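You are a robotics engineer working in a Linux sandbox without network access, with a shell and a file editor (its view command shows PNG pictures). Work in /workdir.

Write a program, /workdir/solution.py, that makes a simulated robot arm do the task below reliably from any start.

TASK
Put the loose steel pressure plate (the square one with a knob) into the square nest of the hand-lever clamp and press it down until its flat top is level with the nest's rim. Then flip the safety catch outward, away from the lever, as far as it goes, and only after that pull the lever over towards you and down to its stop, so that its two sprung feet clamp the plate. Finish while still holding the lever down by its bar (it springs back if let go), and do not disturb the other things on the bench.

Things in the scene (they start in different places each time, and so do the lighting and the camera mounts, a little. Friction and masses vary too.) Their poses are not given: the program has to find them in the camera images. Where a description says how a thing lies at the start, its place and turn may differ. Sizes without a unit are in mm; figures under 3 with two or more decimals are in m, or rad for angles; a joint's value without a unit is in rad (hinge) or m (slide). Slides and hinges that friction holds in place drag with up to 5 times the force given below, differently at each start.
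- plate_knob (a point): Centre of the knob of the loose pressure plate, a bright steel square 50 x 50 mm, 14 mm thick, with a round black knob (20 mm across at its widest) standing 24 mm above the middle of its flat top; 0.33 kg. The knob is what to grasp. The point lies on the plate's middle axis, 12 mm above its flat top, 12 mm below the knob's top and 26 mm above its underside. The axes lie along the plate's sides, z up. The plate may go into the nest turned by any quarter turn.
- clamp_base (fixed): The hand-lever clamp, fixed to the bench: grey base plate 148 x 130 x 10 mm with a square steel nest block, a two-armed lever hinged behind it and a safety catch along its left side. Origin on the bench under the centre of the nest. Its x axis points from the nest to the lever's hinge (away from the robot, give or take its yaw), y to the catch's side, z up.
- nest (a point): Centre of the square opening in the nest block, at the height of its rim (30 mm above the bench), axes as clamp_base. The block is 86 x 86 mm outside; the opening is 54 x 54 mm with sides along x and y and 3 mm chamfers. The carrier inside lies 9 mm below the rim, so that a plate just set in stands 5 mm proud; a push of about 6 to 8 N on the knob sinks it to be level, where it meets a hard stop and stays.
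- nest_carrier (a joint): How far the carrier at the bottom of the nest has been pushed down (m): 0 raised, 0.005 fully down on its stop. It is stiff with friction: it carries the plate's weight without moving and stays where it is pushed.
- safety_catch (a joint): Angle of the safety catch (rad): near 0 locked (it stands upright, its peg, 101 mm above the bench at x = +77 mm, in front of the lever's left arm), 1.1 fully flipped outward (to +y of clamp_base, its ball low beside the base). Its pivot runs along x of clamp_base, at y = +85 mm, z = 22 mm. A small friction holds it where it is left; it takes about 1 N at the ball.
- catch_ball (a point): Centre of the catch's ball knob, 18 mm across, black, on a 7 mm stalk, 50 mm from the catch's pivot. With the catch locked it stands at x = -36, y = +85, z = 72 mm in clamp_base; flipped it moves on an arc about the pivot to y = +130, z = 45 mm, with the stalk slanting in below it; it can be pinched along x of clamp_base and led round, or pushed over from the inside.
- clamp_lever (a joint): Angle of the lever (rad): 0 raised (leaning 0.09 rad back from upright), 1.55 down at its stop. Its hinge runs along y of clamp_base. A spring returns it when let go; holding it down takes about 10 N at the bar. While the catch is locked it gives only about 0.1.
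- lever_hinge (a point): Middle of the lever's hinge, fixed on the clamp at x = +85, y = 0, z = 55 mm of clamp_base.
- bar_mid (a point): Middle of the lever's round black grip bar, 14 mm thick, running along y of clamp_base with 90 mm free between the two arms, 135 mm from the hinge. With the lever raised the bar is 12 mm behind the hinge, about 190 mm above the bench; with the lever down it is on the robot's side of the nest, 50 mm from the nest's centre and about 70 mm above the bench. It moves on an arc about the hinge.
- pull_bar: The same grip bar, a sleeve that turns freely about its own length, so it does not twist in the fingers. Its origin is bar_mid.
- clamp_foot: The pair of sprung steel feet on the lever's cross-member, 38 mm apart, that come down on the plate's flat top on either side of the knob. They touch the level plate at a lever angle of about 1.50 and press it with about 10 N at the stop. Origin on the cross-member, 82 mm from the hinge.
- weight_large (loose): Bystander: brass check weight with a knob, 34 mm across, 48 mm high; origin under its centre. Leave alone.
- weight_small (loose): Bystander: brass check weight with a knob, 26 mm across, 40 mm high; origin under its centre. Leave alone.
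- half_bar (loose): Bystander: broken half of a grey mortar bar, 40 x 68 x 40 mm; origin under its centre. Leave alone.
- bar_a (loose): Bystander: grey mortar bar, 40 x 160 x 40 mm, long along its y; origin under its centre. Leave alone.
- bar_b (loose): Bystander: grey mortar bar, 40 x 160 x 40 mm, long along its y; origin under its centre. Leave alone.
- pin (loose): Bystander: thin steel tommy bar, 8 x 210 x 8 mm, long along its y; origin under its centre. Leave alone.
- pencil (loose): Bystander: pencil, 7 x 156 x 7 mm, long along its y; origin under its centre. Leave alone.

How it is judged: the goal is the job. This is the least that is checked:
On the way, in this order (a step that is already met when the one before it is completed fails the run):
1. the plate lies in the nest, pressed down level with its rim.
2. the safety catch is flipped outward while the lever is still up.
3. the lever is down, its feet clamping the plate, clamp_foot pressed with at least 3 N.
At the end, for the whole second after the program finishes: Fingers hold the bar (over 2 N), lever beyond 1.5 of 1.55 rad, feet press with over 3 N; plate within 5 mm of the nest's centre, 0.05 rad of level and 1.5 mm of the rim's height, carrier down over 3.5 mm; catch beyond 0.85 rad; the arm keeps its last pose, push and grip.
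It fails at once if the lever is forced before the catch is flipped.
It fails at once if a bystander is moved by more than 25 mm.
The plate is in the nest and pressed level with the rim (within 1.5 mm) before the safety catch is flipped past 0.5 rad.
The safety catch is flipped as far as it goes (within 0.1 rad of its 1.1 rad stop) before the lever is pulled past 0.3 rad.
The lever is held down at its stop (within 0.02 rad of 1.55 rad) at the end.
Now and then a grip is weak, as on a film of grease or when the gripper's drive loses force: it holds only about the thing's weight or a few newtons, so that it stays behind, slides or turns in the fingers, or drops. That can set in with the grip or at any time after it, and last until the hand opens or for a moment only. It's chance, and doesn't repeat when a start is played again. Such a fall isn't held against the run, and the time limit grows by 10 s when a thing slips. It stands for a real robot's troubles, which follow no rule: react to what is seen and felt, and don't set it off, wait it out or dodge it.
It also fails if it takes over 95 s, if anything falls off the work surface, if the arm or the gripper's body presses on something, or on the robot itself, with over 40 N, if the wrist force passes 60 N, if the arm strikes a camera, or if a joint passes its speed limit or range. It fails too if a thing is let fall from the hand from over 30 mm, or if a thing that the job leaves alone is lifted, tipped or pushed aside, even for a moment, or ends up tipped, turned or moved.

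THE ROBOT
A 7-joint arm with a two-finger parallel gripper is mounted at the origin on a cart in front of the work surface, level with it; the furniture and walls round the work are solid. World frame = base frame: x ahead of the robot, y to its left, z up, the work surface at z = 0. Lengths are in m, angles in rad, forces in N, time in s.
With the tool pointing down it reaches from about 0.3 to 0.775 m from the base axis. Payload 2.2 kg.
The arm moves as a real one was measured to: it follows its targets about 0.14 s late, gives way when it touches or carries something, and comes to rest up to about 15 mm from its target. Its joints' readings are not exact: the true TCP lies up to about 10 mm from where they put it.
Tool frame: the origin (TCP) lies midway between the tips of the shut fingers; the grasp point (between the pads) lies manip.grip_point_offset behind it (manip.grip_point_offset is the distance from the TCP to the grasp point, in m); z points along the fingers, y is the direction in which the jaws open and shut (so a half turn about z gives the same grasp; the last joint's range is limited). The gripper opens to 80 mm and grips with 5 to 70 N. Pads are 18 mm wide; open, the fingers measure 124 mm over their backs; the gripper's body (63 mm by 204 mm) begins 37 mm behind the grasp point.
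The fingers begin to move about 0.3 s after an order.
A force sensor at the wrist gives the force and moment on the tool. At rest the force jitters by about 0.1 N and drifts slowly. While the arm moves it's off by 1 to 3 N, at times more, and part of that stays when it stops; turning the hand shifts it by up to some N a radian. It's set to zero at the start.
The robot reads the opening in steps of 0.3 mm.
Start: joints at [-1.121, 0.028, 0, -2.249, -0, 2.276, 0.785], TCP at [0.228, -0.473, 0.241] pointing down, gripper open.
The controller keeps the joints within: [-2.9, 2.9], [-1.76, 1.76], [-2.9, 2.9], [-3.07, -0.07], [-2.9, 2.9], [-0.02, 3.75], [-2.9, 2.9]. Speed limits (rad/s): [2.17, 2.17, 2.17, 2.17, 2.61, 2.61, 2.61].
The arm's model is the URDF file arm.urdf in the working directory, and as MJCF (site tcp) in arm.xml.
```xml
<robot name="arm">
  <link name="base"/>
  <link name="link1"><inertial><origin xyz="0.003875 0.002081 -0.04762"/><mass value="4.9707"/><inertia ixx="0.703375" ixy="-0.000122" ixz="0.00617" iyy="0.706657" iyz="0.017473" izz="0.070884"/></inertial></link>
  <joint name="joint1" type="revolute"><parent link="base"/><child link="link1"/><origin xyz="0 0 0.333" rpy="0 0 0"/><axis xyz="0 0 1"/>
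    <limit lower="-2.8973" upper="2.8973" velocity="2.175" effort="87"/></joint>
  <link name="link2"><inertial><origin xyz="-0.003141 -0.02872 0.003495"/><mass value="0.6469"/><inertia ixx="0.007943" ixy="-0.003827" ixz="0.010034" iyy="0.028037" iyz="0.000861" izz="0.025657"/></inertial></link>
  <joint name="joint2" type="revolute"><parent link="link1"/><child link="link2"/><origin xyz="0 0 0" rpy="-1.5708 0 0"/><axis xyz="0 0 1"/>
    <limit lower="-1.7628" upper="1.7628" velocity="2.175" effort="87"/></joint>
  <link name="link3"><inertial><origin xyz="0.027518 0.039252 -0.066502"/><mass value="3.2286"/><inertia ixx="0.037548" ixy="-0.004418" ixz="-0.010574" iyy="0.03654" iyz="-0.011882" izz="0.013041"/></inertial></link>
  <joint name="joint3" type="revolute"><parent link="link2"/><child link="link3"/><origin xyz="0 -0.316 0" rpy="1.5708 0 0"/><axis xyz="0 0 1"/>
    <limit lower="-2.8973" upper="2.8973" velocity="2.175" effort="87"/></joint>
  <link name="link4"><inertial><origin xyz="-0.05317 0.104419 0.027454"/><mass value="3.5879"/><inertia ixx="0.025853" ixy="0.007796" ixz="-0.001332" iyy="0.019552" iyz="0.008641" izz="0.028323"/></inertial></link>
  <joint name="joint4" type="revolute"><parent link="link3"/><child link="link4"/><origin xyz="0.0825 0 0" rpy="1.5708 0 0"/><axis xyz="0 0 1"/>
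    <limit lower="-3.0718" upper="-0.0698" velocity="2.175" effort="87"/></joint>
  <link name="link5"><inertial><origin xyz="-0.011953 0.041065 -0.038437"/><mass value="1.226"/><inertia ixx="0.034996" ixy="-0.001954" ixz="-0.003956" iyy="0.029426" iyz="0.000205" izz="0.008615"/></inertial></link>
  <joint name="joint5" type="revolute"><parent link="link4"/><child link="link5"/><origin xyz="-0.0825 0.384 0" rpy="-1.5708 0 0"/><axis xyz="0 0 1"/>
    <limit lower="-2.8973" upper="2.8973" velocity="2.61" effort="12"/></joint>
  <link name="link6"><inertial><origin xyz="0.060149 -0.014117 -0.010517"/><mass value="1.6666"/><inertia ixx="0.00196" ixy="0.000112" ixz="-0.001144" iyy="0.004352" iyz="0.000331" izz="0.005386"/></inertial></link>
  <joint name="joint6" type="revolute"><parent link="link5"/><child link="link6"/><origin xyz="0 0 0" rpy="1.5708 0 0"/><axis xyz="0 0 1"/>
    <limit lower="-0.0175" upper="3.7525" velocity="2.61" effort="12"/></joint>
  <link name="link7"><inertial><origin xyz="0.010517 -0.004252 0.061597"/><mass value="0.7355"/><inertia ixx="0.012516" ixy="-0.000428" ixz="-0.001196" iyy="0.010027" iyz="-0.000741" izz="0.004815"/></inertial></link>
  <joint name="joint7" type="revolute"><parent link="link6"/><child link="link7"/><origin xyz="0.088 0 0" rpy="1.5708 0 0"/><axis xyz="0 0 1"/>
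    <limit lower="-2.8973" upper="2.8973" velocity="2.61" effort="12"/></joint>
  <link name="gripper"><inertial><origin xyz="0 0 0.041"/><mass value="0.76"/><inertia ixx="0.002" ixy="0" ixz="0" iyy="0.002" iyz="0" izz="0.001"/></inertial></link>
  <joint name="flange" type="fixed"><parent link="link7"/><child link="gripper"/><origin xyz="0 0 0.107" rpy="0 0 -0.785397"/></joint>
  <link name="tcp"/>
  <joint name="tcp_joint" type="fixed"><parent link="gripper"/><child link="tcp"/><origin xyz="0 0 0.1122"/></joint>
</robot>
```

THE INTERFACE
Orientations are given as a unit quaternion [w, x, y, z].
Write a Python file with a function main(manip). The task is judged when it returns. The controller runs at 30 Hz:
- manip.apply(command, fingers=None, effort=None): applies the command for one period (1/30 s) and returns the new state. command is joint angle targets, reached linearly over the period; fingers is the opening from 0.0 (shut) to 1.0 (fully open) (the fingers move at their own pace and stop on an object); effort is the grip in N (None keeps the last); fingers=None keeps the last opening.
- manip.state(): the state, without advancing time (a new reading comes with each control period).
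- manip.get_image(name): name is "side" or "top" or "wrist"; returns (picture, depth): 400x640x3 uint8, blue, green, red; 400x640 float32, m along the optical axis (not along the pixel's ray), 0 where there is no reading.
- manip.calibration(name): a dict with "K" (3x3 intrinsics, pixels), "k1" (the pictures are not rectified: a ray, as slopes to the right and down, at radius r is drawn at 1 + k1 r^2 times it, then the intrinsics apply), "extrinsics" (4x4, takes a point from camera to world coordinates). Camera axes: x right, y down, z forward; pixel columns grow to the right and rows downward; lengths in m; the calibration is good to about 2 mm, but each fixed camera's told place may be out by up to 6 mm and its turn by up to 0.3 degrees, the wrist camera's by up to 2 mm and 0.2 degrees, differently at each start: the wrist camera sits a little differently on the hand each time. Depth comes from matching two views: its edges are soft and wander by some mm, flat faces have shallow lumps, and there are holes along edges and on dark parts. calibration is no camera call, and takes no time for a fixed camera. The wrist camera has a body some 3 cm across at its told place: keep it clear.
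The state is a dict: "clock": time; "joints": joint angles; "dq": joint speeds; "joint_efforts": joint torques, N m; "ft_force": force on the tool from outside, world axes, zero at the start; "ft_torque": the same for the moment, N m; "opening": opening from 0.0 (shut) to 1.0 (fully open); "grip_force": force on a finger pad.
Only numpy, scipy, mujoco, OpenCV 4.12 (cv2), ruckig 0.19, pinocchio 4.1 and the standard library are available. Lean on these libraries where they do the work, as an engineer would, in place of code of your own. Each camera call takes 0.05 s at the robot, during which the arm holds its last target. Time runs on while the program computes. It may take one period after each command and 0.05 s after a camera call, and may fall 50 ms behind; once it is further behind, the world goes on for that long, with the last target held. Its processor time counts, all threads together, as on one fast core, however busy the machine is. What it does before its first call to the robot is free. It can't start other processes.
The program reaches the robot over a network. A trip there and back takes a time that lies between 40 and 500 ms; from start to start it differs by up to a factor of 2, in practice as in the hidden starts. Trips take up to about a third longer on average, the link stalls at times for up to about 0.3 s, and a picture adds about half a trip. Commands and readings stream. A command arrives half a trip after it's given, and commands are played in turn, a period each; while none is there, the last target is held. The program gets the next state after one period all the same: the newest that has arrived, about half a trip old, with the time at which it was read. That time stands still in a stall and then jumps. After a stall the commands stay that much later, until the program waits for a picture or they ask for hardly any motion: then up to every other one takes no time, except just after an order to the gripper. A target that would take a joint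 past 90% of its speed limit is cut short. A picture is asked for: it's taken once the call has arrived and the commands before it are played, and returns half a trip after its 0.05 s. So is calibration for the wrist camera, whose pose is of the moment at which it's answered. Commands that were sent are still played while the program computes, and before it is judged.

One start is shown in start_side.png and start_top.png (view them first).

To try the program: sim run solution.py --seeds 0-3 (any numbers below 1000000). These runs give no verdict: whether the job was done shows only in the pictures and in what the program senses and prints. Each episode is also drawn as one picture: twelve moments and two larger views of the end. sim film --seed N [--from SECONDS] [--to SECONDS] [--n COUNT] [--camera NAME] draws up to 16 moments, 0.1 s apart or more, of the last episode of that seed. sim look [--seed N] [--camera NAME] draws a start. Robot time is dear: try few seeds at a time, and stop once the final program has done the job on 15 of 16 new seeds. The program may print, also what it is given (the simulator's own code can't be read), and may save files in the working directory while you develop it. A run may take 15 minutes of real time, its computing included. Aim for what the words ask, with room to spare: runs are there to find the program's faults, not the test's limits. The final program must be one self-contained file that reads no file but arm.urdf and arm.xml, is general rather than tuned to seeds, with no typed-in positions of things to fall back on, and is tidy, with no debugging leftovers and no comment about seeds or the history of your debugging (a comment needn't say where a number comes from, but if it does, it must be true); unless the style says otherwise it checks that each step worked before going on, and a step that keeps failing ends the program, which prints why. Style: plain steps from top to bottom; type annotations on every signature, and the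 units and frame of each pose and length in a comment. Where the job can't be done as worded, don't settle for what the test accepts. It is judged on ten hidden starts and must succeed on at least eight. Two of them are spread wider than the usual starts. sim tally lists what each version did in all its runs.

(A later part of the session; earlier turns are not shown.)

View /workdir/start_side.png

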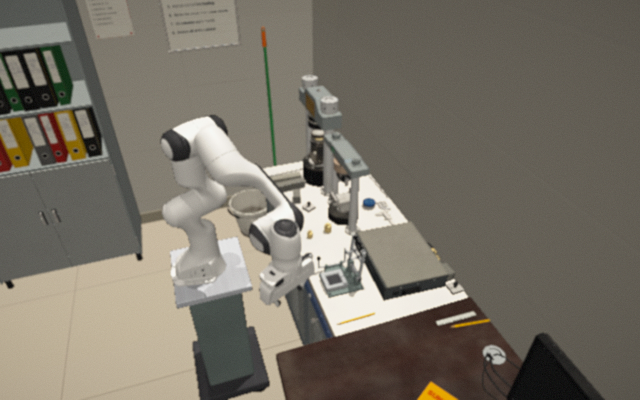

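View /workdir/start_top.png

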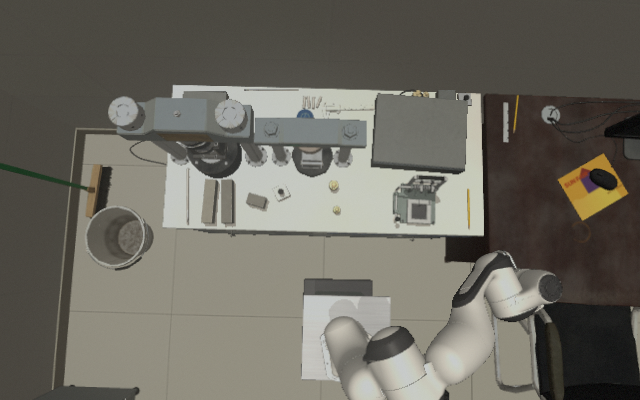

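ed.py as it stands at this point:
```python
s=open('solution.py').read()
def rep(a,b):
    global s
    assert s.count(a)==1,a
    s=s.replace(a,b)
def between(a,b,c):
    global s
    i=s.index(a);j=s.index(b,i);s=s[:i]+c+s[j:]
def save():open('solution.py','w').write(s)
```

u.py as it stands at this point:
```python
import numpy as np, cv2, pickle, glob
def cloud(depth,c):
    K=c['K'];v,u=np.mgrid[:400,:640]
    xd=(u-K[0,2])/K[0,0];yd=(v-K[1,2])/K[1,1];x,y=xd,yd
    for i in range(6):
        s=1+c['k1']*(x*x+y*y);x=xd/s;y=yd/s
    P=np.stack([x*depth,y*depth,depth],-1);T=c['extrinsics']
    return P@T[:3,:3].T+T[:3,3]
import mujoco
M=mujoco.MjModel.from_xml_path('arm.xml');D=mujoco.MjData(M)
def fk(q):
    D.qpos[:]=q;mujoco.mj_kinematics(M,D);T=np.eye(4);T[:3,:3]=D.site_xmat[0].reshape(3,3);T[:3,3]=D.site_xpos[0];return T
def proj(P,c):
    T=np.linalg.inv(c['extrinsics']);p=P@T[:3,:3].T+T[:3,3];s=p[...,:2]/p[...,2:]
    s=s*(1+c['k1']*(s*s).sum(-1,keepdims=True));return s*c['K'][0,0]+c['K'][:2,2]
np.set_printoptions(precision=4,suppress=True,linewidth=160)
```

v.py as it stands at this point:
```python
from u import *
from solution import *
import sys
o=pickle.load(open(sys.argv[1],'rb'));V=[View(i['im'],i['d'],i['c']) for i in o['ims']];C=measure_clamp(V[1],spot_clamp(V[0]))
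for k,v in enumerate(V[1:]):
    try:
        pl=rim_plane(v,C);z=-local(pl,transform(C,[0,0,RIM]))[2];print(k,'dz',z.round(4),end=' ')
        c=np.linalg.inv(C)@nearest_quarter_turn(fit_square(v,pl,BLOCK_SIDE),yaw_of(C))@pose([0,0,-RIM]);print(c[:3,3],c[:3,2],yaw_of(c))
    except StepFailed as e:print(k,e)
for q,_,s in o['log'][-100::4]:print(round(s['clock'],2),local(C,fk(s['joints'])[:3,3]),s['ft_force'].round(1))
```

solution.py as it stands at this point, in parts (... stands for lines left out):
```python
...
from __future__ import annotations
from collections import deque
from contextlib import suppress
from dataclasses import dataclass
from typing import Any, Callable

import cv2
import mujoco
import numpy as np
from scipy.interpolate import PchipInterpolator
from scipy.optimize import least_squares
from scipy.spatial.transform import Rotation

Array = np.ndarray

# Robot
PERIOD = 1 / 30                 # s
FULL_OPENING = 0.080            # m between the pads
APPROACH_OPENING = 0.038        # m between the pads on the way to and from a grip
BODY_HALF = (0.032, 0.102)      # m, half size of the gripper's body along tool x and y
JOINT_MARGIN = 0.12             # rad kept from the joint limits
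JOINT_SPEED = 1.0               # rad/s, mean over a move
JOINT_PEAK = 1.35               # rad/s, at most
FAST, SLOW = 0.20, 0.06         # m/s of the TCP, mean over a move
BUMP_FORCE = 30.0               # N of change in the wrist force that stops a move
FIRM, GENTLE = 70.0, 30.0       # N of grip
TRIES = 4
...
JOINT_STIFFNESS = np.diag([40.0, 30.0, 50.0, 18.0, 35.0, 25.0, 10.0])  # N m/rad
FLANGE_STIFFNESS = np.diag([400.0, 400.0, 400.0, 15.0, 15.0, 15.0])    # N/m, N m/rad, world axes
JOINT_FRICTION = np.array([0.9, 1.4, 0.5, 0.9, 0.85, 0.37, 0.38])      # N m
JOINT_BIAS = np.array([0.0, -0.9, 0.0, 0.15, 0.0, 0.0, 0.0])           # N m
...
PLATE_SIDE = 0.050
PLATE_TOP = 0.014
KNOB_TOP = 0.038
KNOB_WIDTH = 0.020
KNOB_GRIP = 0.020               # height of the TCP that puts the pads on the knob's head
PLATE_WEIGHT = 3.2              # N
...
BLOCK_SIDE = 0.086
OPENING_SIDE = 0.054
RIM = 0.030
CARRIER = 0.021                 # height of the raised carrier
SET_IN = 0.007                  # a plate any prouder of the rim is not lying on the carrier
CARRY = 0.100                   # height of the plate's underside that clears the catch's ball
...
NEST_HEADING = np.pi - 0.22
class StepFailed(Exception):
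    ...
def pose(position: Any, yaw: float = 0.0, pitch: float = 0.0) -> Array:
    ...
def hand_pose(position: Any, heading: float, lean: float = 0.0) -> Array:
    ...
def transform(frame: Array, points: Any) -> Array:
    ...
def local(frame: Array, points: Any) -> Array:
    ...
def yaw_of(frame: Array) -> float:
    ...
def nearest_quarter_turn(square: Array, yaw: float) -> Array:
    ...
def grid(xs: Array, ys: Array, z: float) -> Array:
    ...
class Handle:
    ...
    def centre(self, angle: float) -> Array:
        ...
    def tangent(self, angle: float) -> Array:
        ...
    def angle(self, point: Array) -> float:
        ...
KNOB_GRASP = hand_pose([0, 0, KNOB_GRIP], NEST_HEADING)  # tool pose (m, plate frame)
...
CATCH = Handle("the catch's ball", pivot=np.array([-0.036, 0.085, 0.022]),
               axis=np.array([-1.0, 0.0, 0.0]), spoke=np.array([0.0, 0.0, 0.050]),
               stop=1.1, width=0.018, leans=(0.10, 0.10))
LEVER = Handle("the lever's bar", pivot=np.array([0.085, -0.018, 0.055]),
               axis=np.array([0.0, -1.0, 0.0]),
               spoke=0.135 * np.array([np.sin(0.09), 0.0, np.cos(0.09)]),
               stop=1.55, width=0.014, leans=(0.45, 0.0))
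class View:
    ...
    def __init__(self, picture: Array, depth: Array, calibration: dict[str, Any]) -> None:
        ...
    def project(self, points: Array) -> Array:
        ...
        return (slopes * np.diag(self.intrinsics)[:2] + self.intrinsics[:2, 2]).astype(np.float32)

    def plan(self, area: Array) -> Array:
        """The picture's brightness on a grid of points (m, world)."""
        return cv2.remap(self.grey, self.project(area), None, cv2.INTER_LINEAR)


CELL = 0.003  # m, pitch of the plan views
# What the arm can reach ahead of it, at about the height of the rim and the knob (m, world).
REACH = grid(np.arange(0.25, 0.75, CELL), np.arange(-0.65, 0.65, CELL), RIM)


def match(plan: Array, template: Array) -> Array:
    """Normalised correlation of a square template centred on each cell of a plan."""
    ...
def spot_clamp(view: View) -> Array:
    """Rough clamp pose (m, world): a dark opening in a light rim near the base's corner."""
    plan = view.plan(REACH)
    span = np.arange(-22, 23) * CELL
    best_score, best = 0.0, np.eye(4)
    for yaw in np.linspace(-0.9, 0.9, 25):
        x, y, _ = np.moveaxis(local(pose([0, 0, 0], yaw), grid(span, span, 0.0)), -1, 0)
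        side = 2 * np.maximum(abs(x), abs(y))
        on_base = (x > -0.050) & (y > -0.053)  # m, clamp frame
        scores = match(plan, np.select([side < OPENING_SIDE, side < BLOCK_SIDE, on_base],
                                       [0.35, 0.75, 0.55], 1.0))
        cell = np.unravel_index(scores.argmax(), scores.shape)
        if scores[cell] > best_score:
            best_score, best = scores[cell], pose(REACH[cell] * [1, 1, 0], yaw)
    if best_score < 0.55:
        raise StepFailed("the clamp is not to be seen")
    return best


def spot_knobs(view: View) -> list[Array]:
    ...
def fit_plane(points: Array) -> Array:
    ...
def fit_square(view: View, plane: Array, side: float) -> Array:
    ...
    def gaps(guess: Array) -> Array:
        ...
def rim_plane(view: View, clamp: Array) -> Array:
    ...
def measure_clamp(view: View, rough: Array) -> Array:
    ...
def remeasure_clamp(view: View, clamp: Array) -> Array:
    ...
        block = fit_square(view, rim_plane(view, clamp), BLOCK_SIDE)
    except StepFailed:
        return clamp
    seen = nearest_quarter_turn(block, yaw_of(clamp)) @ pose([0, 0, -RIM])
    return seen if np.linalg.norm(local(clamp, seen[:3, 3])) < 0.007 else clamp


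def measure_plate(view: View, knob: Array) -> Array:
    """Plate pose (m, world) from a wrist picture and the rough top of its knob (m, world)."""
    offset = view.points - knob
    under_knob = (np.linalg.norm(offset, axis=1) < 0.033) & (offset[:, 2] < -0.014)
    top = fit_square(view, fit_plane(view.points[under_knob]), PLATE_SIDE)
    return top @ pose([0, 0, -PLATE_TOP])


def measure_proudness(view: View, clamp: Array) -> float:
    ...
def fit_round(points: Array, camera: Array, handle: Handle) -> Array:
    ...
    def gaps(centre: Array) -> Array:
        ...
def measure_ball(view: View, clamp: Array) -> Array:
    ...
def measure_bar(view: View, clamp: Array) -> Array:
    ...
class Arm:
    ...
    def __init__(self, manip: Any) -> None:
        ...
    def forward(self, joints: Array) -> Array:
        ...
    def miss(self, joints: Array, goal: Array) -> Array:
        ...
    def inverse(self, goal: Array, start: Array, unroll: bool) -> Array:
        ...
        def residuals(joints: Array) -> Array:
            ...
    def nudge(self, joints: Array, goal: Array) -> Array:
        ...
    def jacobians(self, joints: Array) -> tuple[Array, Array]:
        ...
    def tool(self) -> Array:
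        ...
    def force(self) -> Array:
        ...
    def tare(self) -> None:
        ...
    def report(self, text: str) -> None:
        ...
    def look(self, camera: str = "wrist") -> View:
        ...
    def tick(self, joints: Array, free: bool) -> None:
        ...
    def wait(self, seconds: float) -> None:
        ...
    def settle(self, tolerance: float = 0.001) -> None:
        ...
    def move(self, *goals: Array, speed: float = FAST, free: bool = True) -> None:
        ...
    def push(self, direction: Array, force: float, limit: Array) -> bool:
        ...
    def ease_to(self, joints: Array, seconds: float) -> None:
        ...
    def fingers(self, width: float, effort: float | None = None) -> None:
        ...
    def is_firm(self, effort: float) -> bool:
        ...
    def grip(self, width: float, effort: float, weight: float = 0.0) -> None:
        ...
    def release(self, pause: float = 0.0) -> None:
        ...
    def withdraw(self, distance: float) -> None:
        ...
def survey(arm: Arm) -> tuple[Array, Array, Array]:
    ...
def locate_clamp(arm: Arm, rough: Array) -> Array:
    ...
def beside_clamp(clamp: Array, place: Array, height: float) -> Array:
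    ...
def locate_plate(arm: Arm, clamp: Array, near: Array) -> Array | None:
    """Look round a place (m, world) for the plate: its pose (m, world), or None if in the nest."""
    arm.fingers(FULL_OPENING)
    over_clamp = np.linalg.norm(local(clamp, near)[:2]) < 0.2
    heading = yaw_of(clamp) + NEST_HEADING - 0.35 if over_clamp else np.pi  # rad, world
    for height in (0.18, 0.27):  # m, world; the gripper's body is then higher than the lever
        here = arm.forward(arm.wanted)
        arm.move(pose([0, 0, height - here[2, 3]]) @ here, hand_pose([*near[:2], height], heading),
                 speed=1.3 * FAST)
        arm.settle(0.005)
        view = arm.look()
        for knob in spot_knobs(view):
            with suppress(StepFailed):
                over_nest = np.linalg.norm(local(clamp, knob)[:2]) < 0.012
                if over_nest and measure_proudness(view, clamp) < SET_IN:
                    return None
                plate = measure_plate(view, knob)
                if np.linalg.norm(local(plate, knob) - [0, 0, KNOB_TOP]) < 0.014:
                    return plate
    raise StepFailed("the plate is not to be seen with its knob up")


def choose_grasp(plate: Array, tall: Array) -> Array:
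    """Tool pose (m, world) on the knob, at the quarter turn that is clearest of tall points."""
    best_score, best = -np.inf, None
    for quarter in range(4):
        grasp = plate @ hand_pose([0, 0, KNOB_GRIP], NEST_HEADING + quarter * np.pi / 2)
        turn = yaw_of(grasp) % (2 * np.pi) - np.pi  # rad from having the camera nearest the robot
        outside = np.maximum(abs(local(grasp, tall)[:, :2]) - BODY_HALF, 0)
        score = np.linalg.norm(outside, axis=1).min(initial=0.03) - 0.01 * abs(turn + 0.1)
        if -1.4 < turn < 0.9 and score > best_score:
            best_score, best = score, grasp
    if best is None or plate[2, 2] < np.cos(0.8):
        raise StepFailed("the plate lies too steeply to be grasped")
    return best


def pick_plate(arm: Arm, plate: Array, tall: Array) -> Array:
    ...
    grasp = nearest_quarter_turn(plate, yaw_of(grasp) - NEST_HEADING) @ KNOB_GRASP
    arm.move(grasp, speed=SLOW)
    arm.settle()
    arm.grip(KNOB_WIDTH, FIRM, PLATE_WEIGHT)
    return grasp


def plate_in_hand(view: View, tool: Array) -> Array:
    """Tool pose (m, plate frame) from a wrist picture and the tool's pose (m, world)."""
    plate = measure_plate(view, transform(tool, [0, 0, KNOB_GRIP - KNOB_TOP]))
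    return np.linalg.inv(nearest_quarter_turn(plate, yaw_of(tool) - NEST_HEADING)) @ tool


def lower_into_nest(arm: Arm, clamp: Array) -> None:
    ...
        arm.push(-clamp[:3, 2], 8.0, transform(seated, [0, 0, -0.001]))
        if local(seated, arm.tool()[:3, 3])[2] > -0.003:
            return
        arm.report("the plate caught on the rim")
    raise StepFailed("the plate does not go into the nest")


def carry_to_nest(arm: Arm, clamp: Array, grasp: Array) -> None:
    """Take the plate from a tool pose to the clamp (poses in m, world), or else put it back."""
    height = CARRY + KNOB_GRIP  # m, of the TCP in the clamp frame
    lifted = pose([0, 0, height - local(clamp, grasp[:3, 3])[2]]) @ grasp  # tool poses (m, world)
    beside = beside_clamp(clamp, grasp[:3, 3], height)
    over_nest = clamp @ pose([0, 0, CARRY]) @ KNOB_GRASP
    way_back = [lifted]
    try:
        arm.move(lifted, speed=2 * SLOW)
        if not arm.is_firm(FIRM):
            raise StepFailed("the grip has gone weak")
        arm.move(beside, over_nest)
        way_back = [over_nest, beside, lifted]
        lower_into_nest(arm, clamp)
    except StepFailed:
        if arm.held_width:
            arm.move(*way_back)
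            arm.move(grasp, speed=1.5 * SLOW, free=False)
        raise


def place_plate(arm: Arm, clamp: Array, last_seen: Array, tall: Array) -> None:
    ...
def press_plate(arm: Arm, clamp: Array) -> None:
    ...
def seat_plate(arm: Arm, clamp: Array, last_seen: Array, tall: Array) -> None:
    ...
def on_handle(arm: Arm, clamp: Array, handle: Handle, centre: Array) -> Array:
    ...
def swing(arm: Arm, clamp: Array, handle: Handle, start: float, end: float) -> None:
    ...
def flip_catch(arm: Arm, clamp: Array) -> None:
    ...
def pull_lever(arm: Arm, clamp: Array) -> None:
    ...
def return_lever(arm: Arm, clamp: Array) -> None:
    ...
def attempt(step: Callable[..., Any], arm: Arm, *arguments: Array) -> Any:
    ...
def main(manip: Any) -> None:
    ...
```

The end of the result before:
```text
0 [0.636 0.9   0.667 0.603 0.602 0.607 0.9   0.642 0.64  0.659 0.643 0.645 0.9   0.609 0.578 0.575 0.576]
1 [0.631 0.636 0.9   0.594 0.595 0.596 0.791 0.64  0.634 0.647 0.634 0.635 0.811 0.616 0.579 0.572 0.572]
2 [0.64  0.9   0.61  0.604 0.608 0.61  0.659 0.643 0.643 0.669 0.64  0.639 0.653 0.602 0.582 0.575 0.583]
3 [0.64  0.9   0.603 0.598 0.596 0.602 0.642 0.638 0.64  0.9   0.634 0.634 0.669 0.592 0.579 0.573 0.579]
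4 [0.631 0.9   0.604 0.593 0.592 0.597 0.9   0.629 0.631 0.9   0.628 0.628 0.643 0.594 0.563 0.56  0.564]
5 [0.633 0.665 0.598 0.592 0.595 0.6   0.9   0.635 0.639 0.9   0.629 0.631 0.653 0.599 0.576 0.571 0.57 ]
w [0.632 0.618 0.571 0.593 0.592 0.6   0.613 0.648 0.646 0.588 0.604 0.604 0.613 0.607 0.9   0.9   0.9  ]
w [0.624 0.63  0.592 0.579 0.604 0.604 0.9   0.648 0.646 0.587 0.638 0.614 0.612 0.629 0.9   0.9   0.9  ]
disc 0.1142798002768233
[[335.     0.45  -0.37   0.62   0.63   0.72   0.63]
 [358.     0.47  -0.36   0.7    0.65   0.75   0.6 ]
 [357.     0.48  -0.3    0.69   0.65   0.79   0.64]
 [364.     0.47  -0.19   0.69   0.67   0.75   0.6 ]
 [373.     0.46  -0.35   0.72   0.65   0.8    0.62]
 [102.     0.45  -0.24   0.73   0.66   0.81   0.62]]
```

```bash
cd /workdir; python - <<'E'
from ed import *
rep('''        return cv2.remap(self.grey, self.project(area), None, cv2.INTER_LINEAR)
''','''        return cv2.remap(self.grey, self.project(area), None, cv2.INTER_LINEAR)

    def relief(self, area: Array) -> Array:
        """Height (m, world) of what is seen towards each point of a grid (m, world)."""
        heights = np.zeros_like(self.grey[::2, ::2])
        columns, rows = (self.pixels // 2).astype(int).T
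        heights[rows, columns] = self.points[:, 2]
        return cv2.remap(heights, self.project(area) / 2, None, cv2.INTER_NEAREST)
''')
rep('''    span = np.arange(-22, 23) * CELL
''','''    at_rim_height = abs(cv2.blur(view.relief(REACH), (15, 15)) - RIM) < 0.04
    span = np.arange(-22, 23) * CELL
''')
between('        scores = match(plan, np.select','        cell = np.unravel','''        template = np.select([side < OPENING_SIDE, side < BLOCK_SIDE, on_base], [0.35, 0.75, 0.55], 1.0)
        # The block alone is matched too, as shadows on the bench spoil the wider match.
        scores = at_rim_height * (match(plan, template) + match(plan, template[10:-10, 10:-10])) / 2
''')
rep('best_score < 0.55','best_score < 0.5')
rep('''        here = arm.forward(arm.wanted)
        arm.move(pose([0, 0, height - here[2, 3]]) @ here, hand_pose([*near[:2], height], heading),
                 speed=1.3 * FAST)
''','''        here = arm.forward(arm.wanted)  # tool poses (m, world)
        stand_off = hand_pose([near[0] - 0.04, near[1], height], heading)
        arm.move(pose([0, 0, height - here[2, 3]]) @ here, stand_off, speed=1.3 * FAST)
''')
between('def choose_grasp','def plate_in_hand','''def knob_grasp(plate: Array, skew: float) -> Array:
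    """Tool pose on the plate's knob (poses in m, world), turned by skew (rad) from KNOB_GRASP."""
    return plate @ pose([0, 0, 0], skew) @ KNOB_GRASP


def choose_grasp(plate: Array, tall: Array) -> tuple[float, float]:
    """Skew (rad) of a grasp that keeps the gripper's body off the tall points (all m, world).

    Only whole quarter turns of skew suit the nest. If none of them has room, the second
    value is the turn (rad) that the plate must first be given where it lies; else it is 0.
    """
    if plate[2, 2] < np.cos(0.8):
        raise StepFailed("the plate lies too steeply to be grasped")
    per_quarter = 30
    step = np.pi / 2 / per_quarter  # rad
    # The skews tried have the camera on the robot's side, as far round as the last joint goes.
    offsets = np.arange(-26, 17)
    steps = round((np.pi - NEST_HEADING - yaw_of(plate)) / step) + offsets
    near = tall[np.linalg.norm(tall - plate[:3, 3], axis=1) < 0.3]
    outside = [abs(local(knob_grasp(plate, n * step), near)[:, :2]) - BODY_HALF for n in steps]
    room = np.linalg.norm(np.maximum(outside, 0), axis=2).min(axis=1, initial=0.03)  # m
    merit = room - 0.0001 * abs(offsets + 2)
    clear = room >= min(0.010, 0.5 * room.max())
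    suits = steps % per_quarter == 0
    if (clear & suits).any():
        return steps[np.where(clear & suits, merit, -np.inf).argmax()] * step, 0.0
    best = merit.argmax()
    runs = np.cumsum(~clear)
    low, high = steps[clear & (runs == runs[best])][[0, -1]]
    quarter = round(steps[best] / per_quarter) * per_quarter
    start = np.clip(quarter, low, high)
    return start * step, np.clip(steps[best] - quarter, low - start, high - start) * step


def pick_plate(arm: Arm, plate: Array, tall: Array) -> Array:
    """Grip the knob, clear of the tall points, and return the tool pose (all in m, world)."""
    arm.fingers(APPROACH_OPENING)
    for _ in range(TRIES):
        skew, turn = choose_grasp(plate, tall)
        arm.move(knob_grasp(plate, skew) @ pose([0, 0, -0.055]))
        arm.settle(0.005)
        seen = measure_plate(arm.look(), transform(plate, [0, 0, KNOB_TOP]))
        plate = nearest_quarter_turn(seen, yaw_of(plate))
        grasp = knob_grasp(plate, skew)
        arm.move(grasp, speed=SLOW)
        arm.settle()
        arm.grip(KNOB_WIDTH, FIRM, PLATE_WEIGHT)
        if round(np.sin(2 * skew), 6) == 0:  # a whole number of quarter turns
            return grasp
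        arm.report(f"turning the plate by {turn:.2f} rad to make room for the hand")
        plate = plate @ pose([0, 0, 0], turn)
        arm.move(knob_grasp(plate, skew), free=False)
        arm.release(pause=0.5)
        arm.withdraw(0.03)
    raise StepFailed("there is no room for the hand at the plate")


''')
rep('''        if round(np.sin(2 * skew), 6) == 0:  # a whole number of quarter turns
''','''        if turn == 0:
''')
rep('''    quarter = round(steps''','''    if low == high:
        raise StepFailed("there is no room to turn the plate")
    quarter = round(steps''')
save()
E
python - <<'E'
from u import *
from solution import *
i=pickle.load(open('d/s3.pkl','rb'))['ims'][0];v=View(i['im'],i['d'],i['c']);P=v.points;tall=P[(P[:,2]>.07)&(P[:,2]<.25)];print(spot_clamp(v)[:2,3])
for p in((.45,.2),(.54,.17),(.55,.22),(.57,.3),(.585,.31),(.56,.36)):
    r=[]
    for yaw in np.arange(0,1.57,.13):
        for n in range(8):
            try:sk,t=choose_grasp(pose([*p,0],yaw),tall)
            except StepFailed:n=-1;break
            if t==0:break
            yaw+=t
        r.append(n)
    print(p,r)
E
sh go 335,342,375,329; grep -h -B1 -A12 'measure_plate' d/s342.txt | head -40
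```

```text
[ 0.472 -0.212]
(0.45, 0.2) [0, 0, 0, 0, 0, 0, 0, 0, 0, 0, 0, 0, 0]
(0.54, 0.17) [0, 0, 0, 0, 1, 1, 1, 1, 0, 0, 0, 0, 0]
(0.55, 0.22) [0, 0, 0, 1, 1, 1, 1, 1, 1, 0, 0, 0, 0]
(0.57, 0.3) [0, 0, 0, 0, 0, 1, 1, 1, 1, 1, 1, 1, 0]
(0.585, 0.31) [2, 1, 0, 0, 1, 2, 3, 3, 4, 2, 2, 1, 0]
(0.56, 0.36) [2, 2, 1, 1, 0, 0, 0, 1, 1, 2, 2, 2, 2]
seed 335: ran (52.58 s, 0.13 s of it while the program computed)
  peaks : {'wrist_N': 20.1, 'joint_speed': 0.51}
  printed:
     20.5 s: the plate caught on the rim
     29.5 s: the plate is level with the rim to 0.2 mm
     40.6 s: the catch is at 1.10 rad
     51.2 s: the lever is at 1.58 rad, held down with 19 N
seed 342: stopped at 33.41 s: the program stopped with an error, or used up its computing time (33.41 s, 0.07 s of it while the program computed)
  peaks : {'wrist_N': 2.95, 'joint_speed': 0.52}
  printed:
    Traceback (most recent call last):
      File "/workdir/t.py", line 927, in main
        try: _main(r)
             ~~~~~^^^
      File "/workdir/t.py", line 886, in main
        attempt(seat_plate, arm, clamp, knob, tall)
        ~~~~~~~^^^^^^^^^^^^^^^^^^^^^^^^^^^^^^^^^^^^
      File "/workdir/t.py", line 873, in attempt
        return step(arm, *arguments)
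      File "/workdir/t.py", line 776, in seat_plate
        place_plate(arm, clamp, last_seen, tall)
        ~~~~~~~~~~~^^^^^^^^^^^^^^^^^^^^^^^^^^^^^
      File "/workdir/t.py", line 742, in place_plate
        carry_to_nest(arm, clamp, pick_plate(arm, plate, tall))
                                  ~~~~~~~~~~^^^^^^^^^^^^^^^^^^
      File "/workdir/t.py", line 663, in pick_plate
        skew, turn = choose_grasp(plate, tall)
                     ~~~~~~~~~~~~^^^^^^^^^^^^^
      File "/workdir/t.py", line 651, in choose_grasp
        low, high = steps[clear & (runs == runs[best])][[0, -1]]
                    ~~~~~~~~~~~~~~~~~~~~~~~~~~~~~~~~~~~^^^^^^^^^
    IndexError: index 0 is out of bounds for axis 0 with size 0
     11.5 s: turning the plate by -0.05 rad to make room for the hand
     16.9 s: turning the plate by -0.05 rad to make room for the hand
     22.4 s: turning the plate by -0.05 rad to make room for the hand
     27.8 s: turning the plate by -0.05 rad to make room for the hand
     31.8 s: seat plate: there is no room for the hand at the plate
seed 375: ran (55.78 s, 0.15 s of it while the program computed)
  peaks : {'wrist_N': 19.54, 'joint_speed': 0.51}
  printed:
     11.2 s: turning the plate by -0.10 rad to make room for the hand
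     16.7 s: turning the plate by -0.10 rad to make room for the hand
     34.3 s: the plate is level with the rim to 0.1 mm
     43.4 s: the catch is at 1.11 rad
     54.4 s: the lever is at 1.57 rad, held down with 19 N
seed 329: ran (48.05 s, 0.1 s of it while the program computed)
  peaks : {'wrist_N': 21.01, 'joint_speed': 0.53}
  printed:
     25.8 s: the plate is level with the rim to 0.2 mm
     36.5 s: the catch is at 1.11 rad
     46.7 s: the lever is at 1.57 rad, held down with 19 N
seed 329 drawn, picture: /workdir/pics/film_40_329.png
seed 335 drawn, picture: /workdir/pics/film_40_335.png
seed 342 drawn, picture: /workdir/pics/film_40_342.png
seed 375 drawn, picture: /workdir/pics/film_40_375.png
4 run
  6.9-  7.3 settle  [538.4 308.6 178.1] miss [-1.3  0.6  1.9  2.8  1.6  1. ] F [-2.8 -3.   0. ] open 79.9 grip 0 None
   measure_plate (array([0.5835, 0.3178, 0.008 ]), array([-0.0292, -0.0043,  0.9996]), 1.251)
  7.6-  8.4 move    [570.9 312.7  98.8] miss [ 10.5   4.8 -15.9  -1.9  -4.7  45. ] F [-1.6 -2.8 -0.8] open 39.0 grip 0 None
  8.4-  9.1 settle  [582.9 316.9  83.7] miss [-1.5  0.6 -0.8 -1.1  1.1  2.9] F [-2.4 -2.6  0.2] open 38.0 grip 0 None
   measure_plate (array([0.5821, 0.3171, 0.0065]), array([-0.0259, -0.0098,  0.9996]), 1.26)
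  9.3- 10.5 move    [581.2 316.4  31.4] miss [ 0.4  0.5 -4.8  4.9  1.7 -1.4] F [-2.3 -3.1 -0.2] open 38.0 grip 0 None
 10.5- 10.8 settle  [582.  316.7  26.8] miss [-0.4  0.2 -0.3  3.9  1.2 -1.1] F [-1.9 -2.6  0.2] open 38.0 grip 0 None
 10.8- 11.5 grip    [582.  316.8  26.8] miss [-0.4  0.1 -0.3  3.1  1.  -0.6] F [-2.4 -3.   0.3] open 18.0 grip 70 None
 11.5- 11.8 move    [582.1 317.   27. ] miss [ -0.6  -0.1  -0.4   0.8   0.8 -36.1] F [-2.1 -2.8 -2.1] open 18.0 grip 70 None
 11.8- 13.3 release [582.4 316.6  27. ] miss [-0.   0.   0.   0.  -0.   0.2] F [-2.3 -2.9  0.2] open 29.6 grip 0 None
 13.3- 13.7 move    [583.8 317.3  39.8] miss [-2.1 -1.1 17.2  0.5 -0.1 -0.9] F [-2.5 -2.9 -0.4] open 38.0 grip 0 None
 13.7- 14.1 move    [582.4 316.8  69.7] miss [-2.2 -0.4 11.8 -1.9 -0.2 22.6] F [-3.  -2.5 -0.5] open 38.0 grip 0 None
 14.1- 14.5 settle  [580.5 315.8  83.4] miss [-0.4  0.6 -1.9 -1.2  0.2  2.3] F [-2.3 -3.1  0.5] open 38.0 grip 0 None
   measure_plate (array([0.5829, 0.3173, 0.0062]), array([-0.0167, -0.0066,  0.9998]), 1.203)
 14.7- 15.9 move    [581.5 316.8  31.3] miss [ 1.   0.5 -5.1  0.7  0.7 -3.5] F [-2.5 -2.6  0. ] open 38.0 grip 0 None
 15.9- 16.2 settle  [582.7 317.4  26.8] miss [-0.1 -0.2 -0.6  0.9  0.4 -3.5] F [-2.3 -2.8 -0. ] open 38.0 grip 0 None
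 16.2- 16.9 grip    [582.9 317.5  26.9] miss [-0.4 -0.3 -0.7  0.6  0.8 -3.3] F [-2.7 -3.3 -0. ] open 18.0 grip 70 None
 16.9- 17.2 move    [583.  317.6  27. ] miss [ -0.5  -0.4  -0.8   0.3   1.1 -36.2] F [-2.5 -2.6 -1.6] open 18.0 grip 70 None
 17.2- 18.7 release [583.2 317.3  27. ] miss [-0.   0.  -0.  -0.  -0.   0.1] F [-2.2 -2.8  0.2] open 29.6 grip 0 None
 18.7- 19.1 move    [584.5 318.3  40. ] miss [-1.8 -1.3 17.   0.2  0.2 -1.6] F [-2.4 -2.7 -0.4] open 38.0 grip 0 None
 19.1- 19.6 move    [583.1 317.8  69.9] miss [-1.5 -1.  11.2 -2.   0.2 23.1] F [-3.1 -2.9 -0.2] open 38.0 grip 0 None
 19.6- 19.9 settle  [581.6 317.   83.2] miss [ 0.1 -0.1 -2.1 -1.6  0.3  2.4] F [-2.  -2.8  0.3] open 38.0 grip 0 None
   measure_plate (array([0.5828, 0.3177, 0.0061]), array([-0.0218, -0.006 ,  0.9997]), 1.152)
 20.1- 21.4 move    [581.6 316.8  30.1] miss [ 0.8  0.8 -4.  -1.9 -2.3  2.4] F [-2.6 -2.8  0.1] open 38.0 grip 0 None
 21.4- 21.6 settle  [582.5 317.3  25.8] miss [-0.1  0.3  0.3 -2.  -2.1  2.4] F [-2.4 -3.  -0.1] open 38.0 grip 0 None
 21.6- 22.4 grip    [582.6 317.5  25.8] miss [-0.2  0.1  0.2 -2.  -1.8  2.1] F [-2.5 -3.2  0.1] open 18.0 grip 70 None
 22.4- 22.7 move    [582.6 317.5  25.9] miss [ -0.3   0.2   0.2  -0.9  -1.3 -36.4] F [-2.5 -2.8 -2.6] open 18.0 grip 70 None
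 22.7- 24.1 release [582.5 317.5  25.8] miss [-0.  -0.  -0.  -0.  -0.   0.1] F [-2.3 -2.8  0.2] open 29.6 grip 0 None
 24.1- 24.6 move    [583.7 318.3  37.9] miss [-1.8 -1.  17.9  1.7  0.4 -3. ] F [-3.  -3.2 -0.7] open 38.0 grip 0 None
 24.6- 25.0 move    [582.5 318.4  68.4] miss [-1.3 -1.1 12.7 -0.2 -0.  20.5] F [-2.4 -3.  -0.1] open 38.0 grip 0 None
 25.0- 25.4 settle  [580.9 317.6  82.4] miss [ 0.3 -0.3 -1.4 -0.2  0.6  1.2] F [-2.7 -2.9  0.3] open 38.0 grip 0 None
   measure_plate (array([0.5827, 0.3181, 0.0063]), array([-0.0214, -0.007 ,  0.9997]), 1.109)
 25.6- 26.8 move    [581.2 317.6  30. ] miss [ 1.1  0.4 -3.8  1.3 -0.3  1.1] F [-2.5 -2.7 -0.2] open 38.0 grip 0 None
 26.8- 27.0 settle  [582.2 318.2  25.6] miss [ 0.1 -0.2  0.7  1.2 -0.3  1.1] F [-2.5 -2.8 -0.2] open 38.0 grip 0 None
 27.0- 27.8 grip    [582.3 318.2  25.6] miss [-0.1 -0.2  0.6  0.9 -0.1  1.2] F [-2.9 -3.   0. ] open 18.0 grip 70 None
 27.8- 28.1 move    [582.5 318.2  26. ] miss [ -0.2  -0.2   0.3   1.4   0.6 -36.7] F [-2.7 -3.1 -2.5] open 18.0 grip 70 None
 28.1- 29.5 release [582.3 317.6  25.6] miss [ 0.   0.   0.  -0.  -0.   0.1] F [-2.8 -2.9  0.3] open 29.6 grip 0 None
 29.5- 29.9 move    [583.6 318.3  37.4] miss [-1.9 -0.9 18.2  1.2  0.3 -2.1] F [-2.4 -2.9  0. ] open 38.0 grip 0 None
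 29.9- 31.3 release [582.5 317.8  57.6] miss [-0.  -0.   0.9 -0.4  0.6 -0. ] F [-2.4 -2.8  0. ] open 38.0 grip 0 None
 31.3- 31.8 move    [583.8 318.5  79.1] miss [-2.1 -1.  19.3  0.5 -0.9  0.1] F [-1.5 -2.5  0.3] open 38.0 grip 0 None
```

```bash
cd /workdir; sed -n 15,36p d/s335.txt; python v.py d/s335.pkl | head -8; python - <<'E'
from ed import *
between('    def relief(','CELL = 0.003','''    def relief(self, area: Array, unseen: float) -> Array:
        """Height (m, world) of what is seen towards each point of a grid (m, world), or unseen."""
        heights = np.full_like(self.grey[::2, ::2], unseen)
        columns, rows = (self.pixels // 2).astype(int).T
        heights[rows, columns] = self.points[:, 2]
        return cv2.remap(cv2.medianBlur(heights, 3), self.project(area) / 2, None,
                         cv2.INTER_NEAREST, borderValue=unseen)


''')
rep('view.relief(REACH)','view.relief(REACH, 0.0)')
between('def knob_grasp','def plate_in_hand','''def choose_grasp(plate: Array, tall: Array, count: int) -> tuple[Array, float]:
    """Of count turns about the knob, the one that keeps the gripper's body off the tall points.

    The plate's pose and the points are in m, world. Returns the tool pose (m, plate frame)
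    and the room (m) that it leaves.
    """
    options = []
    for skew in np.arange(count) * 2 * np.pi / count:  # rad
        held = pose([0, 0, 0], skew) @ KNOB_GRASP
        turn = yaw_of(plate @ held) % (2 * np.pi) - np.pi  # rad from camera nearest the robot
        if -1.4 < turn < 0.9:
            outside = np.maximum(abs(local(plate @ held, tall)[:, :2]) - BODY_HALF, 0)
            room = np.linalg.norm(outside, axis=1).min(initial=0.03)
            options.append((room - 0.005 * abs(turn + 0.1), skew, room))
    if not options or plate[2, 2] < np.cos(0.8):
        raise StepFailed("the plate lies too steeply to be grasped")
    _, skew, room = max(options)
    return pose([0, 0, 0], skew) @ KNOB_GRASP, room


def grip_knob(arm: Arm, plate: Array, held: Array) -> View:
    """Grip the plate (pose in m, world) at a tool pose (m, plate frame); return the last picture."""
    arm.fingers(APPROACH_OPENING)
    arm.move(plate @ held @ pose([0, 0, -0.055]))
    arm.settle(0.005)
    view = arm.look()
    seen = measure_plate(view, transform(plate, [0, 0, KNOB_TOP]))  # pose (m, world)
    arm.move(nearest_quarter_turn(seen, yaw_of(plate)) @ held, speed=SLOW)
    arm.settle()
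    arm.grip(KNOB_WIDTH, FIRM, PLATE_WEIGHT)
    return view


def find_open_place(view: View, plate: Array, tall: Array) -> Array:
    """Point of bare bench near the plate's pose and away from the tall points (all m, world)."""
    span = np.arange(-50, 51) * CELL
    area = transform(plate, grid(span, span, 0.0))
    bare = abs(view.relief(area, 1.0) - area[..., 2]) < 0.005
    margins = CELL * cv2.distanceTransform(np.pad(bare, 1).astype(np.uint8), cv2.DIST_L2, 5)
    places = area[margins[1:-1, 1:-1] > 0.045]
    places = places[KDTree(tall[:, :2]).query(places[:, :2])[0] > np.hypot(*BODY_HALF)]
    if not len(places):
        raise StepFailed("there is no open place to turn the plate in")
    return places[np.linalg.norm(places - plate[:3, 3], axis=1).argmin()]


def pick_plate(arm: Arm, plate: Array, tall: Array) -> None:
    """Grip the plate at a quarter turn that suits the nest (its pose and tall points in m, world)."""
    held, room = choose_grasp(plate, tall, 4)
    if room < 0.010:
        arm.report("moving the plate into the open, to make room for the hand")
        held, _ = choose_grasp(plate, tall, 120)
        place = find_open_place(grip_knob(arm, plate, held), plate, tall)
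        shifted = pose(place - plate[:3, 3]) @ plate  # plate poses (m, world)
        squared = nearest_quarter_turn(pose(place, np.pi - NEST_HEADING), yaw_of(plate))
        turned = shifted @ pose([0, 0, 0], yaw_of(squared) - yaw_of(plate))
        arm.move(*(pose([0, 0, 0.075]) @ stop @ held for stop in (plate, shifted, turned)),
                 speed=2 * SLOW)
        arm.move(turned @ held, speed=SLOW)
        arm.release(pause=0.4)
        arm.withdraw(0.04)
        plate = turned
        held, _ = choose_grasp(plate, tall, 4)
    grip_knob(arm, plate, held)


''')
rep('''def carry_to_nest(arm: Arm, clamp: Array, grasp: Array) -> None:
    """Take the plate from a tool pose to the clamp (poses in m, world), or else put it back."""
''','''def carry_to_nest(arm: Arm, clamp: Array) -> None:
    """Take the held plate into the clamp (pose in m, world), or else put it back."""
''')
rep('''    lifted = pose([0, 0, height - local(clamp, grasp[:3, 3])[2]]) @ grasp  # tool poses (m, world)
''','''    grasp = arm.forward(arm.wanted)  # tool poses (m, world)
    lifted = pose([0, 0, height - local(clamp, grasp[:3, 3])[2]]) @ grasp
''')
rep('''        carry_to_nest(arm, clamp, pick_plate(arm, plate, tall))''','''        pick_plate(arm, plate, tall)
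        carry_to_nest(arm, clamp)''')
rep('from scipy.spatial.transform','from scipy.spatial import KDTree\nfrom scipy.spatial.transform')
rep('''    bare = abs(view.relief(area, 1.0) - area[..., 2]) < 0.005
''','''    bare = abs(view.relief(area, 1.0) - area[..., 2]) < 0.005
    bare |= abs(local(plate, area)).max(axis=-1) < PLATE_SIDE / 2 + 0.008  # its own place too
''')
save()
E
sh go 342,375,372; sed -n 8,26p d/s342.txt
```

```text
 15.5- 16.5 move    [ 474.3 -354.3   71.7] miss [ 0.6 -4.  -5.5  0.1 -2.2 -0.5] F [ 3.1  2.7 -3.1] open 18.0 grip 70 None
 16.5- 16.7 settle  [ 475.4 -356.1   64.5] miss [-0.5 -2.1  1.7 -0.2 -2.5 -0.1] F [ 3.2  2.5 -3.6] open 18.0 grip 70 None
   measure_plate (array([ 0.4751, -0.3552,  0.0445]), array([-0.0005,  0.0078,  1.    ]), 1.505)
   plate_in_hand (array([ 0.001 , -0.0018,  0.0209]), array([ 0.0114, -0.0057, -0.9999]), 2.921)
 16.9- 17.5 move    [ 476.2 -358.7   63.9] miss [-0.4 -1.  -3.1 -0.4 -5.   0. ] F [ 3.   2.4 -3.2] open 18.0 grip 70 None
 17.5- 19.0 settle  [ 476.2 -359.5   61.8] miss [-0.3 -0.2 -1.   0.9 -1.4 -0.1] F [ 2.9  2.4 -2.4] open 18.0 grip 70 None
 19.0- 19.9 move    [ 476.7 -360.1   60.2] miss [ -0.9   0.4 -11.5   3.3   2.5   0.4] F [-1.7  1.8  6.3] open 18.0 grip 70 None
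 19.9- 20.5 push    [ 476.6 -360.    59.9] miss [ -2.6   2.  -12.1   3.8   3.3   0.4] F [-2.3  1.6  8.4] open 18.0 grip 70 True
 20.5- 21.0 move    [ 476.1 -359.8   61.6] miss [-0.4 -0.3  5.6  0.5  4.  -0.1] F [ 0.2 -0.1 -0.6] open 18.0 grip 70 None
 21.0- 22.0 settle  [ 475.3 -359.1   64.4] miss [ 0.4 -1.   2.7 -3.4 -1.2 -0.1] F [ 0.2  0.  -0.9] open 18.0 grip 70 None
   measure_plate (array([ 0.4752, -0.3573,  0.0391]), array([-0.0174, -0.0043,  0.9998]), 1.557)
   plate_in_hand (array([ 0.0007, -0.0019,  0.0259]), array([ 0.0056, -0.0211, -0.9998]), 2.868)
 22.2- 22.6 move    [ 474.7 -360.4   64.9] miss [  0.7   1.    0.6 -11.6   3.3 -25. ] F [-0.  -0.3 -0.4] open 18.0 grip 70 None
 22.6- 24.1 settle  [ 475.  -359.3   64.6] miss [ 0.4 -0.1  0.9 -3.1  0.1 -2. ] F [-0.   0.1 -0.7] open 18.0 grip 70 None
 24.1- 25.0 move    [ 475.  -359.1   56.2] miss [ 0.4 -0.3 -2.7 -1.2  1.5 -0.8] F [ 0.  -0.2 -0.3] open 18.0 grip 70 None
 25.0- 25.2 push    [ 475.2 -359.2   54.4] miss [ 0.3 -0.2 -3.1 -1.4  1.1 -0.8] F [ 0.2 -0.1 -0.3] open 18.0 grip 70 False
 25.2- 26.9 push    [ 477.5 -360.9   47.7] miss [ -7.5   5.5 -26.5   8.9  15.1  -0.2] F [-3.8  3.3 21.2] open 18.0 grip 70 True
   measure_proudness 0.00016372207300760117
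 27.1- 28.0 release [ 477.6 -361.    48.1] miss [-0.2  0.1 -0.4  0.8  1.1  0. ] F [ 0.3 -0.1  3.2] open 31.0 grip 0 None
 28.0- 28.7 move    [ 478.2 -360.9  111.3] miss [-3.6  3.7 16.3 -0.2 -0.9 -0.3] F [ 0.1 -0.2  3.5] open 38.0 grip 0 None
 28.7- 29.3 settle  [ 473.4 -356.8  126.8] miss [ 1.2 -0.4  0.8 -1.1 -1.2 -0.6] F [ 0.1 -0.2  2.6] open 38.0 grip 0 None
   measure_proudness 0.00018253685233552889
0 dz 0.0003 [ 0.     -0.      0.0003] [-0.0003  0.0013  1.    ] 0.0001904727737841106
1 too little of a flat face is to be seen
2 too little of a flat face is to be seen
3 dz 0.0006 [0.     0.0007 0.0006] [-0.0037 -0.0012  1.    ] 0.0006648158691241743
4 dz 0.0004 [-0.0002  0.001   0.0004] [-0.0011 -0.0006  1.    ] 0.0017433437061940991
5 dz -0.0004 [-0.0004  0.0013 -0.0004] [-0.0036 -0.0007  1.    ] 0.0019276584644713482
6 dz 0.0004 [0.0005 0.0007 0.0004] [-0.0011  0.0012  1.    ] 0.003604707085723722
7 dz 0.0012 [0.0034 0.0013 0.0012] [-0.0007 -0.0012  1.    ] 0.00038863165804370336
seed 342: ran (57.32 s, 0.16 s of it while the program computed)
  peaks : {'wrist_N': 20.53, 'joint_speed': 0.52}
  printed:
      7.6 s: moving the plate into the open, to make room for the hand
     34.1 s: the plate is level with the rim to 0.2 mm
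     45.4 s: the catch is at 1.10 rad
     55.9 s: the lever is at 1.58 rad, held down with 21 N
seed 375: ran (54.14 s, 0.15 s of it while the program computed)
  peaks : {'wrist_N': 19.64, 'joint_speed': 0.51}
  printed:
      7.4 s: moving the plate into the open, to make room for the hand
     32.5 s: the plate is level with the rim to 0.0 mm
     41.7 s: the catch is at 1.10 rad
     52.8 s: the lever is at 1.57 rad, held down with 20 N
seed 372: ran (56.31 s, 0.17 s of it while the program computed)
  peaks : {'wrist_N': 20.64, 'joint_speed': 0.51}
  printed:
      7.7 s: moving the plate into the open, to make room for the hand
     35.1 s: the plate is level with the rim to 0.1 mm
     44.3 s: the catch is at 1.11 rad
     54.9 s: the lever is at 1.57 rad, held down with 21 N
seed 342 drawn, picture: /workdir/pics/film_43_342.png
seed 372 drawn, picture: /workdir/pics/film_43_372.png
seed 375 drawn, picture: /workdir/pics/film_43_375.png
3 run
  8.4-  9.1 settle  [582.9 317.1  83.8] miss [-1.4  0.5 -0.8 -1.4  0.7 -0.7] F [-3.3 -2.7  0.2] open 38.0 grip 0 None
   measure_plate (array([0.5825, 0.3181, 0.0065]), array([-0.0199, -0.0023,  0.9998]), 1.25)
  9.3- 10.5 move    [582.2 316.7  31.9] miss [-0.1  1.4 -5.4 -0.5 -0.3 -0.2] F [-3.2 -2.8 -0.5] open 38.0 grip 0 None
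 10.5- 12.0 settle  [583.  317.6  27.6] miss [-0.9  0.4 -1.2 -0.6 -0.4  0.2] F [-3.  -2.6  0.4] open 38.0 grip 0 None
 12.0- 12.8 grip    [583.  317.7  27.6] miss [-0.8  0.3 -1.2 -0.5  0.  -0. ] F [-2.8 -2.6  0.1] open 18.0 grip 70 None
 12.8- 14.7 move    [531.3 296.6 103.2] miss [ 0.6 -0.  -1.6 -2.9 -0.7 90.1] F [-2.  -2.8 -2.3] open 18.0 grip 70 None
 14.7- 16.2 move    [531.5 296.8  30.8] miss [ 0.4 -0.3 -4.3 -0.1 -1.2  1.1] F [-2.  -3.  -2.9] open 18.0 grip 70 None
 16.2- 17.6 release [531.9 297.   26.9] miss [ 0. -0. -0.  0. -0. -0.] F [-2.2 -2.9  0.3] open 29.6 grip 0 None
 17.6- 18.1 move    [533.8 298.   47.2] miss [-2.9 -1.3 19.7  1.2 -2.   0.3] F [-1.6 -3.2  0.3] open 38.0 grip 0 None
 18.1- 18.8 move    [531.1 296.5  76.5] miss [ -0.6  -0.2   5.    2.6  -0.9 -93.3] F [-2.6 -3.   0.2] open 38.0 grip 0 None
 18.8- 19.2 settle  [530.5 296.2  81.2] miss [-0.   0.1  0.3 -0.2 -0.6 -5.3] F [-2.8 -2.9 -0.1] open 38.0 grip 0 None
   measure_plate (array([0.5317, 0.2983, 0.0062]), array([-0.0221, -0.0054,  0.9997]), 0.22)
 19.5- 20.7 move    [530.6 297.3  30.2] miss [ 0.7  0.9 -4.   0.9 -0.4 -3.1] F [-3.1 -3.1  0.1] open 38.0 grip 0 None
 20.7- 20.9 settle  [531.6 297.9  25.6] miss [-0.3  0.3  0.6  1.1 -0.8 -2.9] F [-2.9 -2.8  0.2] open 38.0 grip 0 None
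 20.9- 21.7 grip    [531.6 298.   25.6] miss [-0.3  0.3  0.6  1.1 -0.7 -2.8] F [-3.4 -3.4  0.5] open 18.0 grip 70 None
 21.7- 22.7 move    [533.6 299.  113.3] miss [-2.3 -0.7  6.7 -0.4  2.2 -1.5] F [-2.7 -2.9 -2.3] open 18.0 grip 70 None
 22.7- 25.9 move    [ 478.1 -260.9  127.5] miss [ 1.2 -8.2 -1.8  4.2 -0.5  3.7] F [-4.  -3.4 -2.9] open 18.0 grip 70 None
 25.9- 26.8 move    [ 479.5 -264.5   72.9] miss [ 0.6 -5.3 -7.2  0.7 -1.8 -0.6] F [-3.3 -2.3 -3.7] open 18.0 grip 70 None
 26.8- 27.2 settle  [ 481.3 -267.3   64.8] miss [-1.2 -2.5  1.   0.7 -1.5  0.2] F [-3.7 -2.2 -2.6] open 18.0 grip 70 None
```

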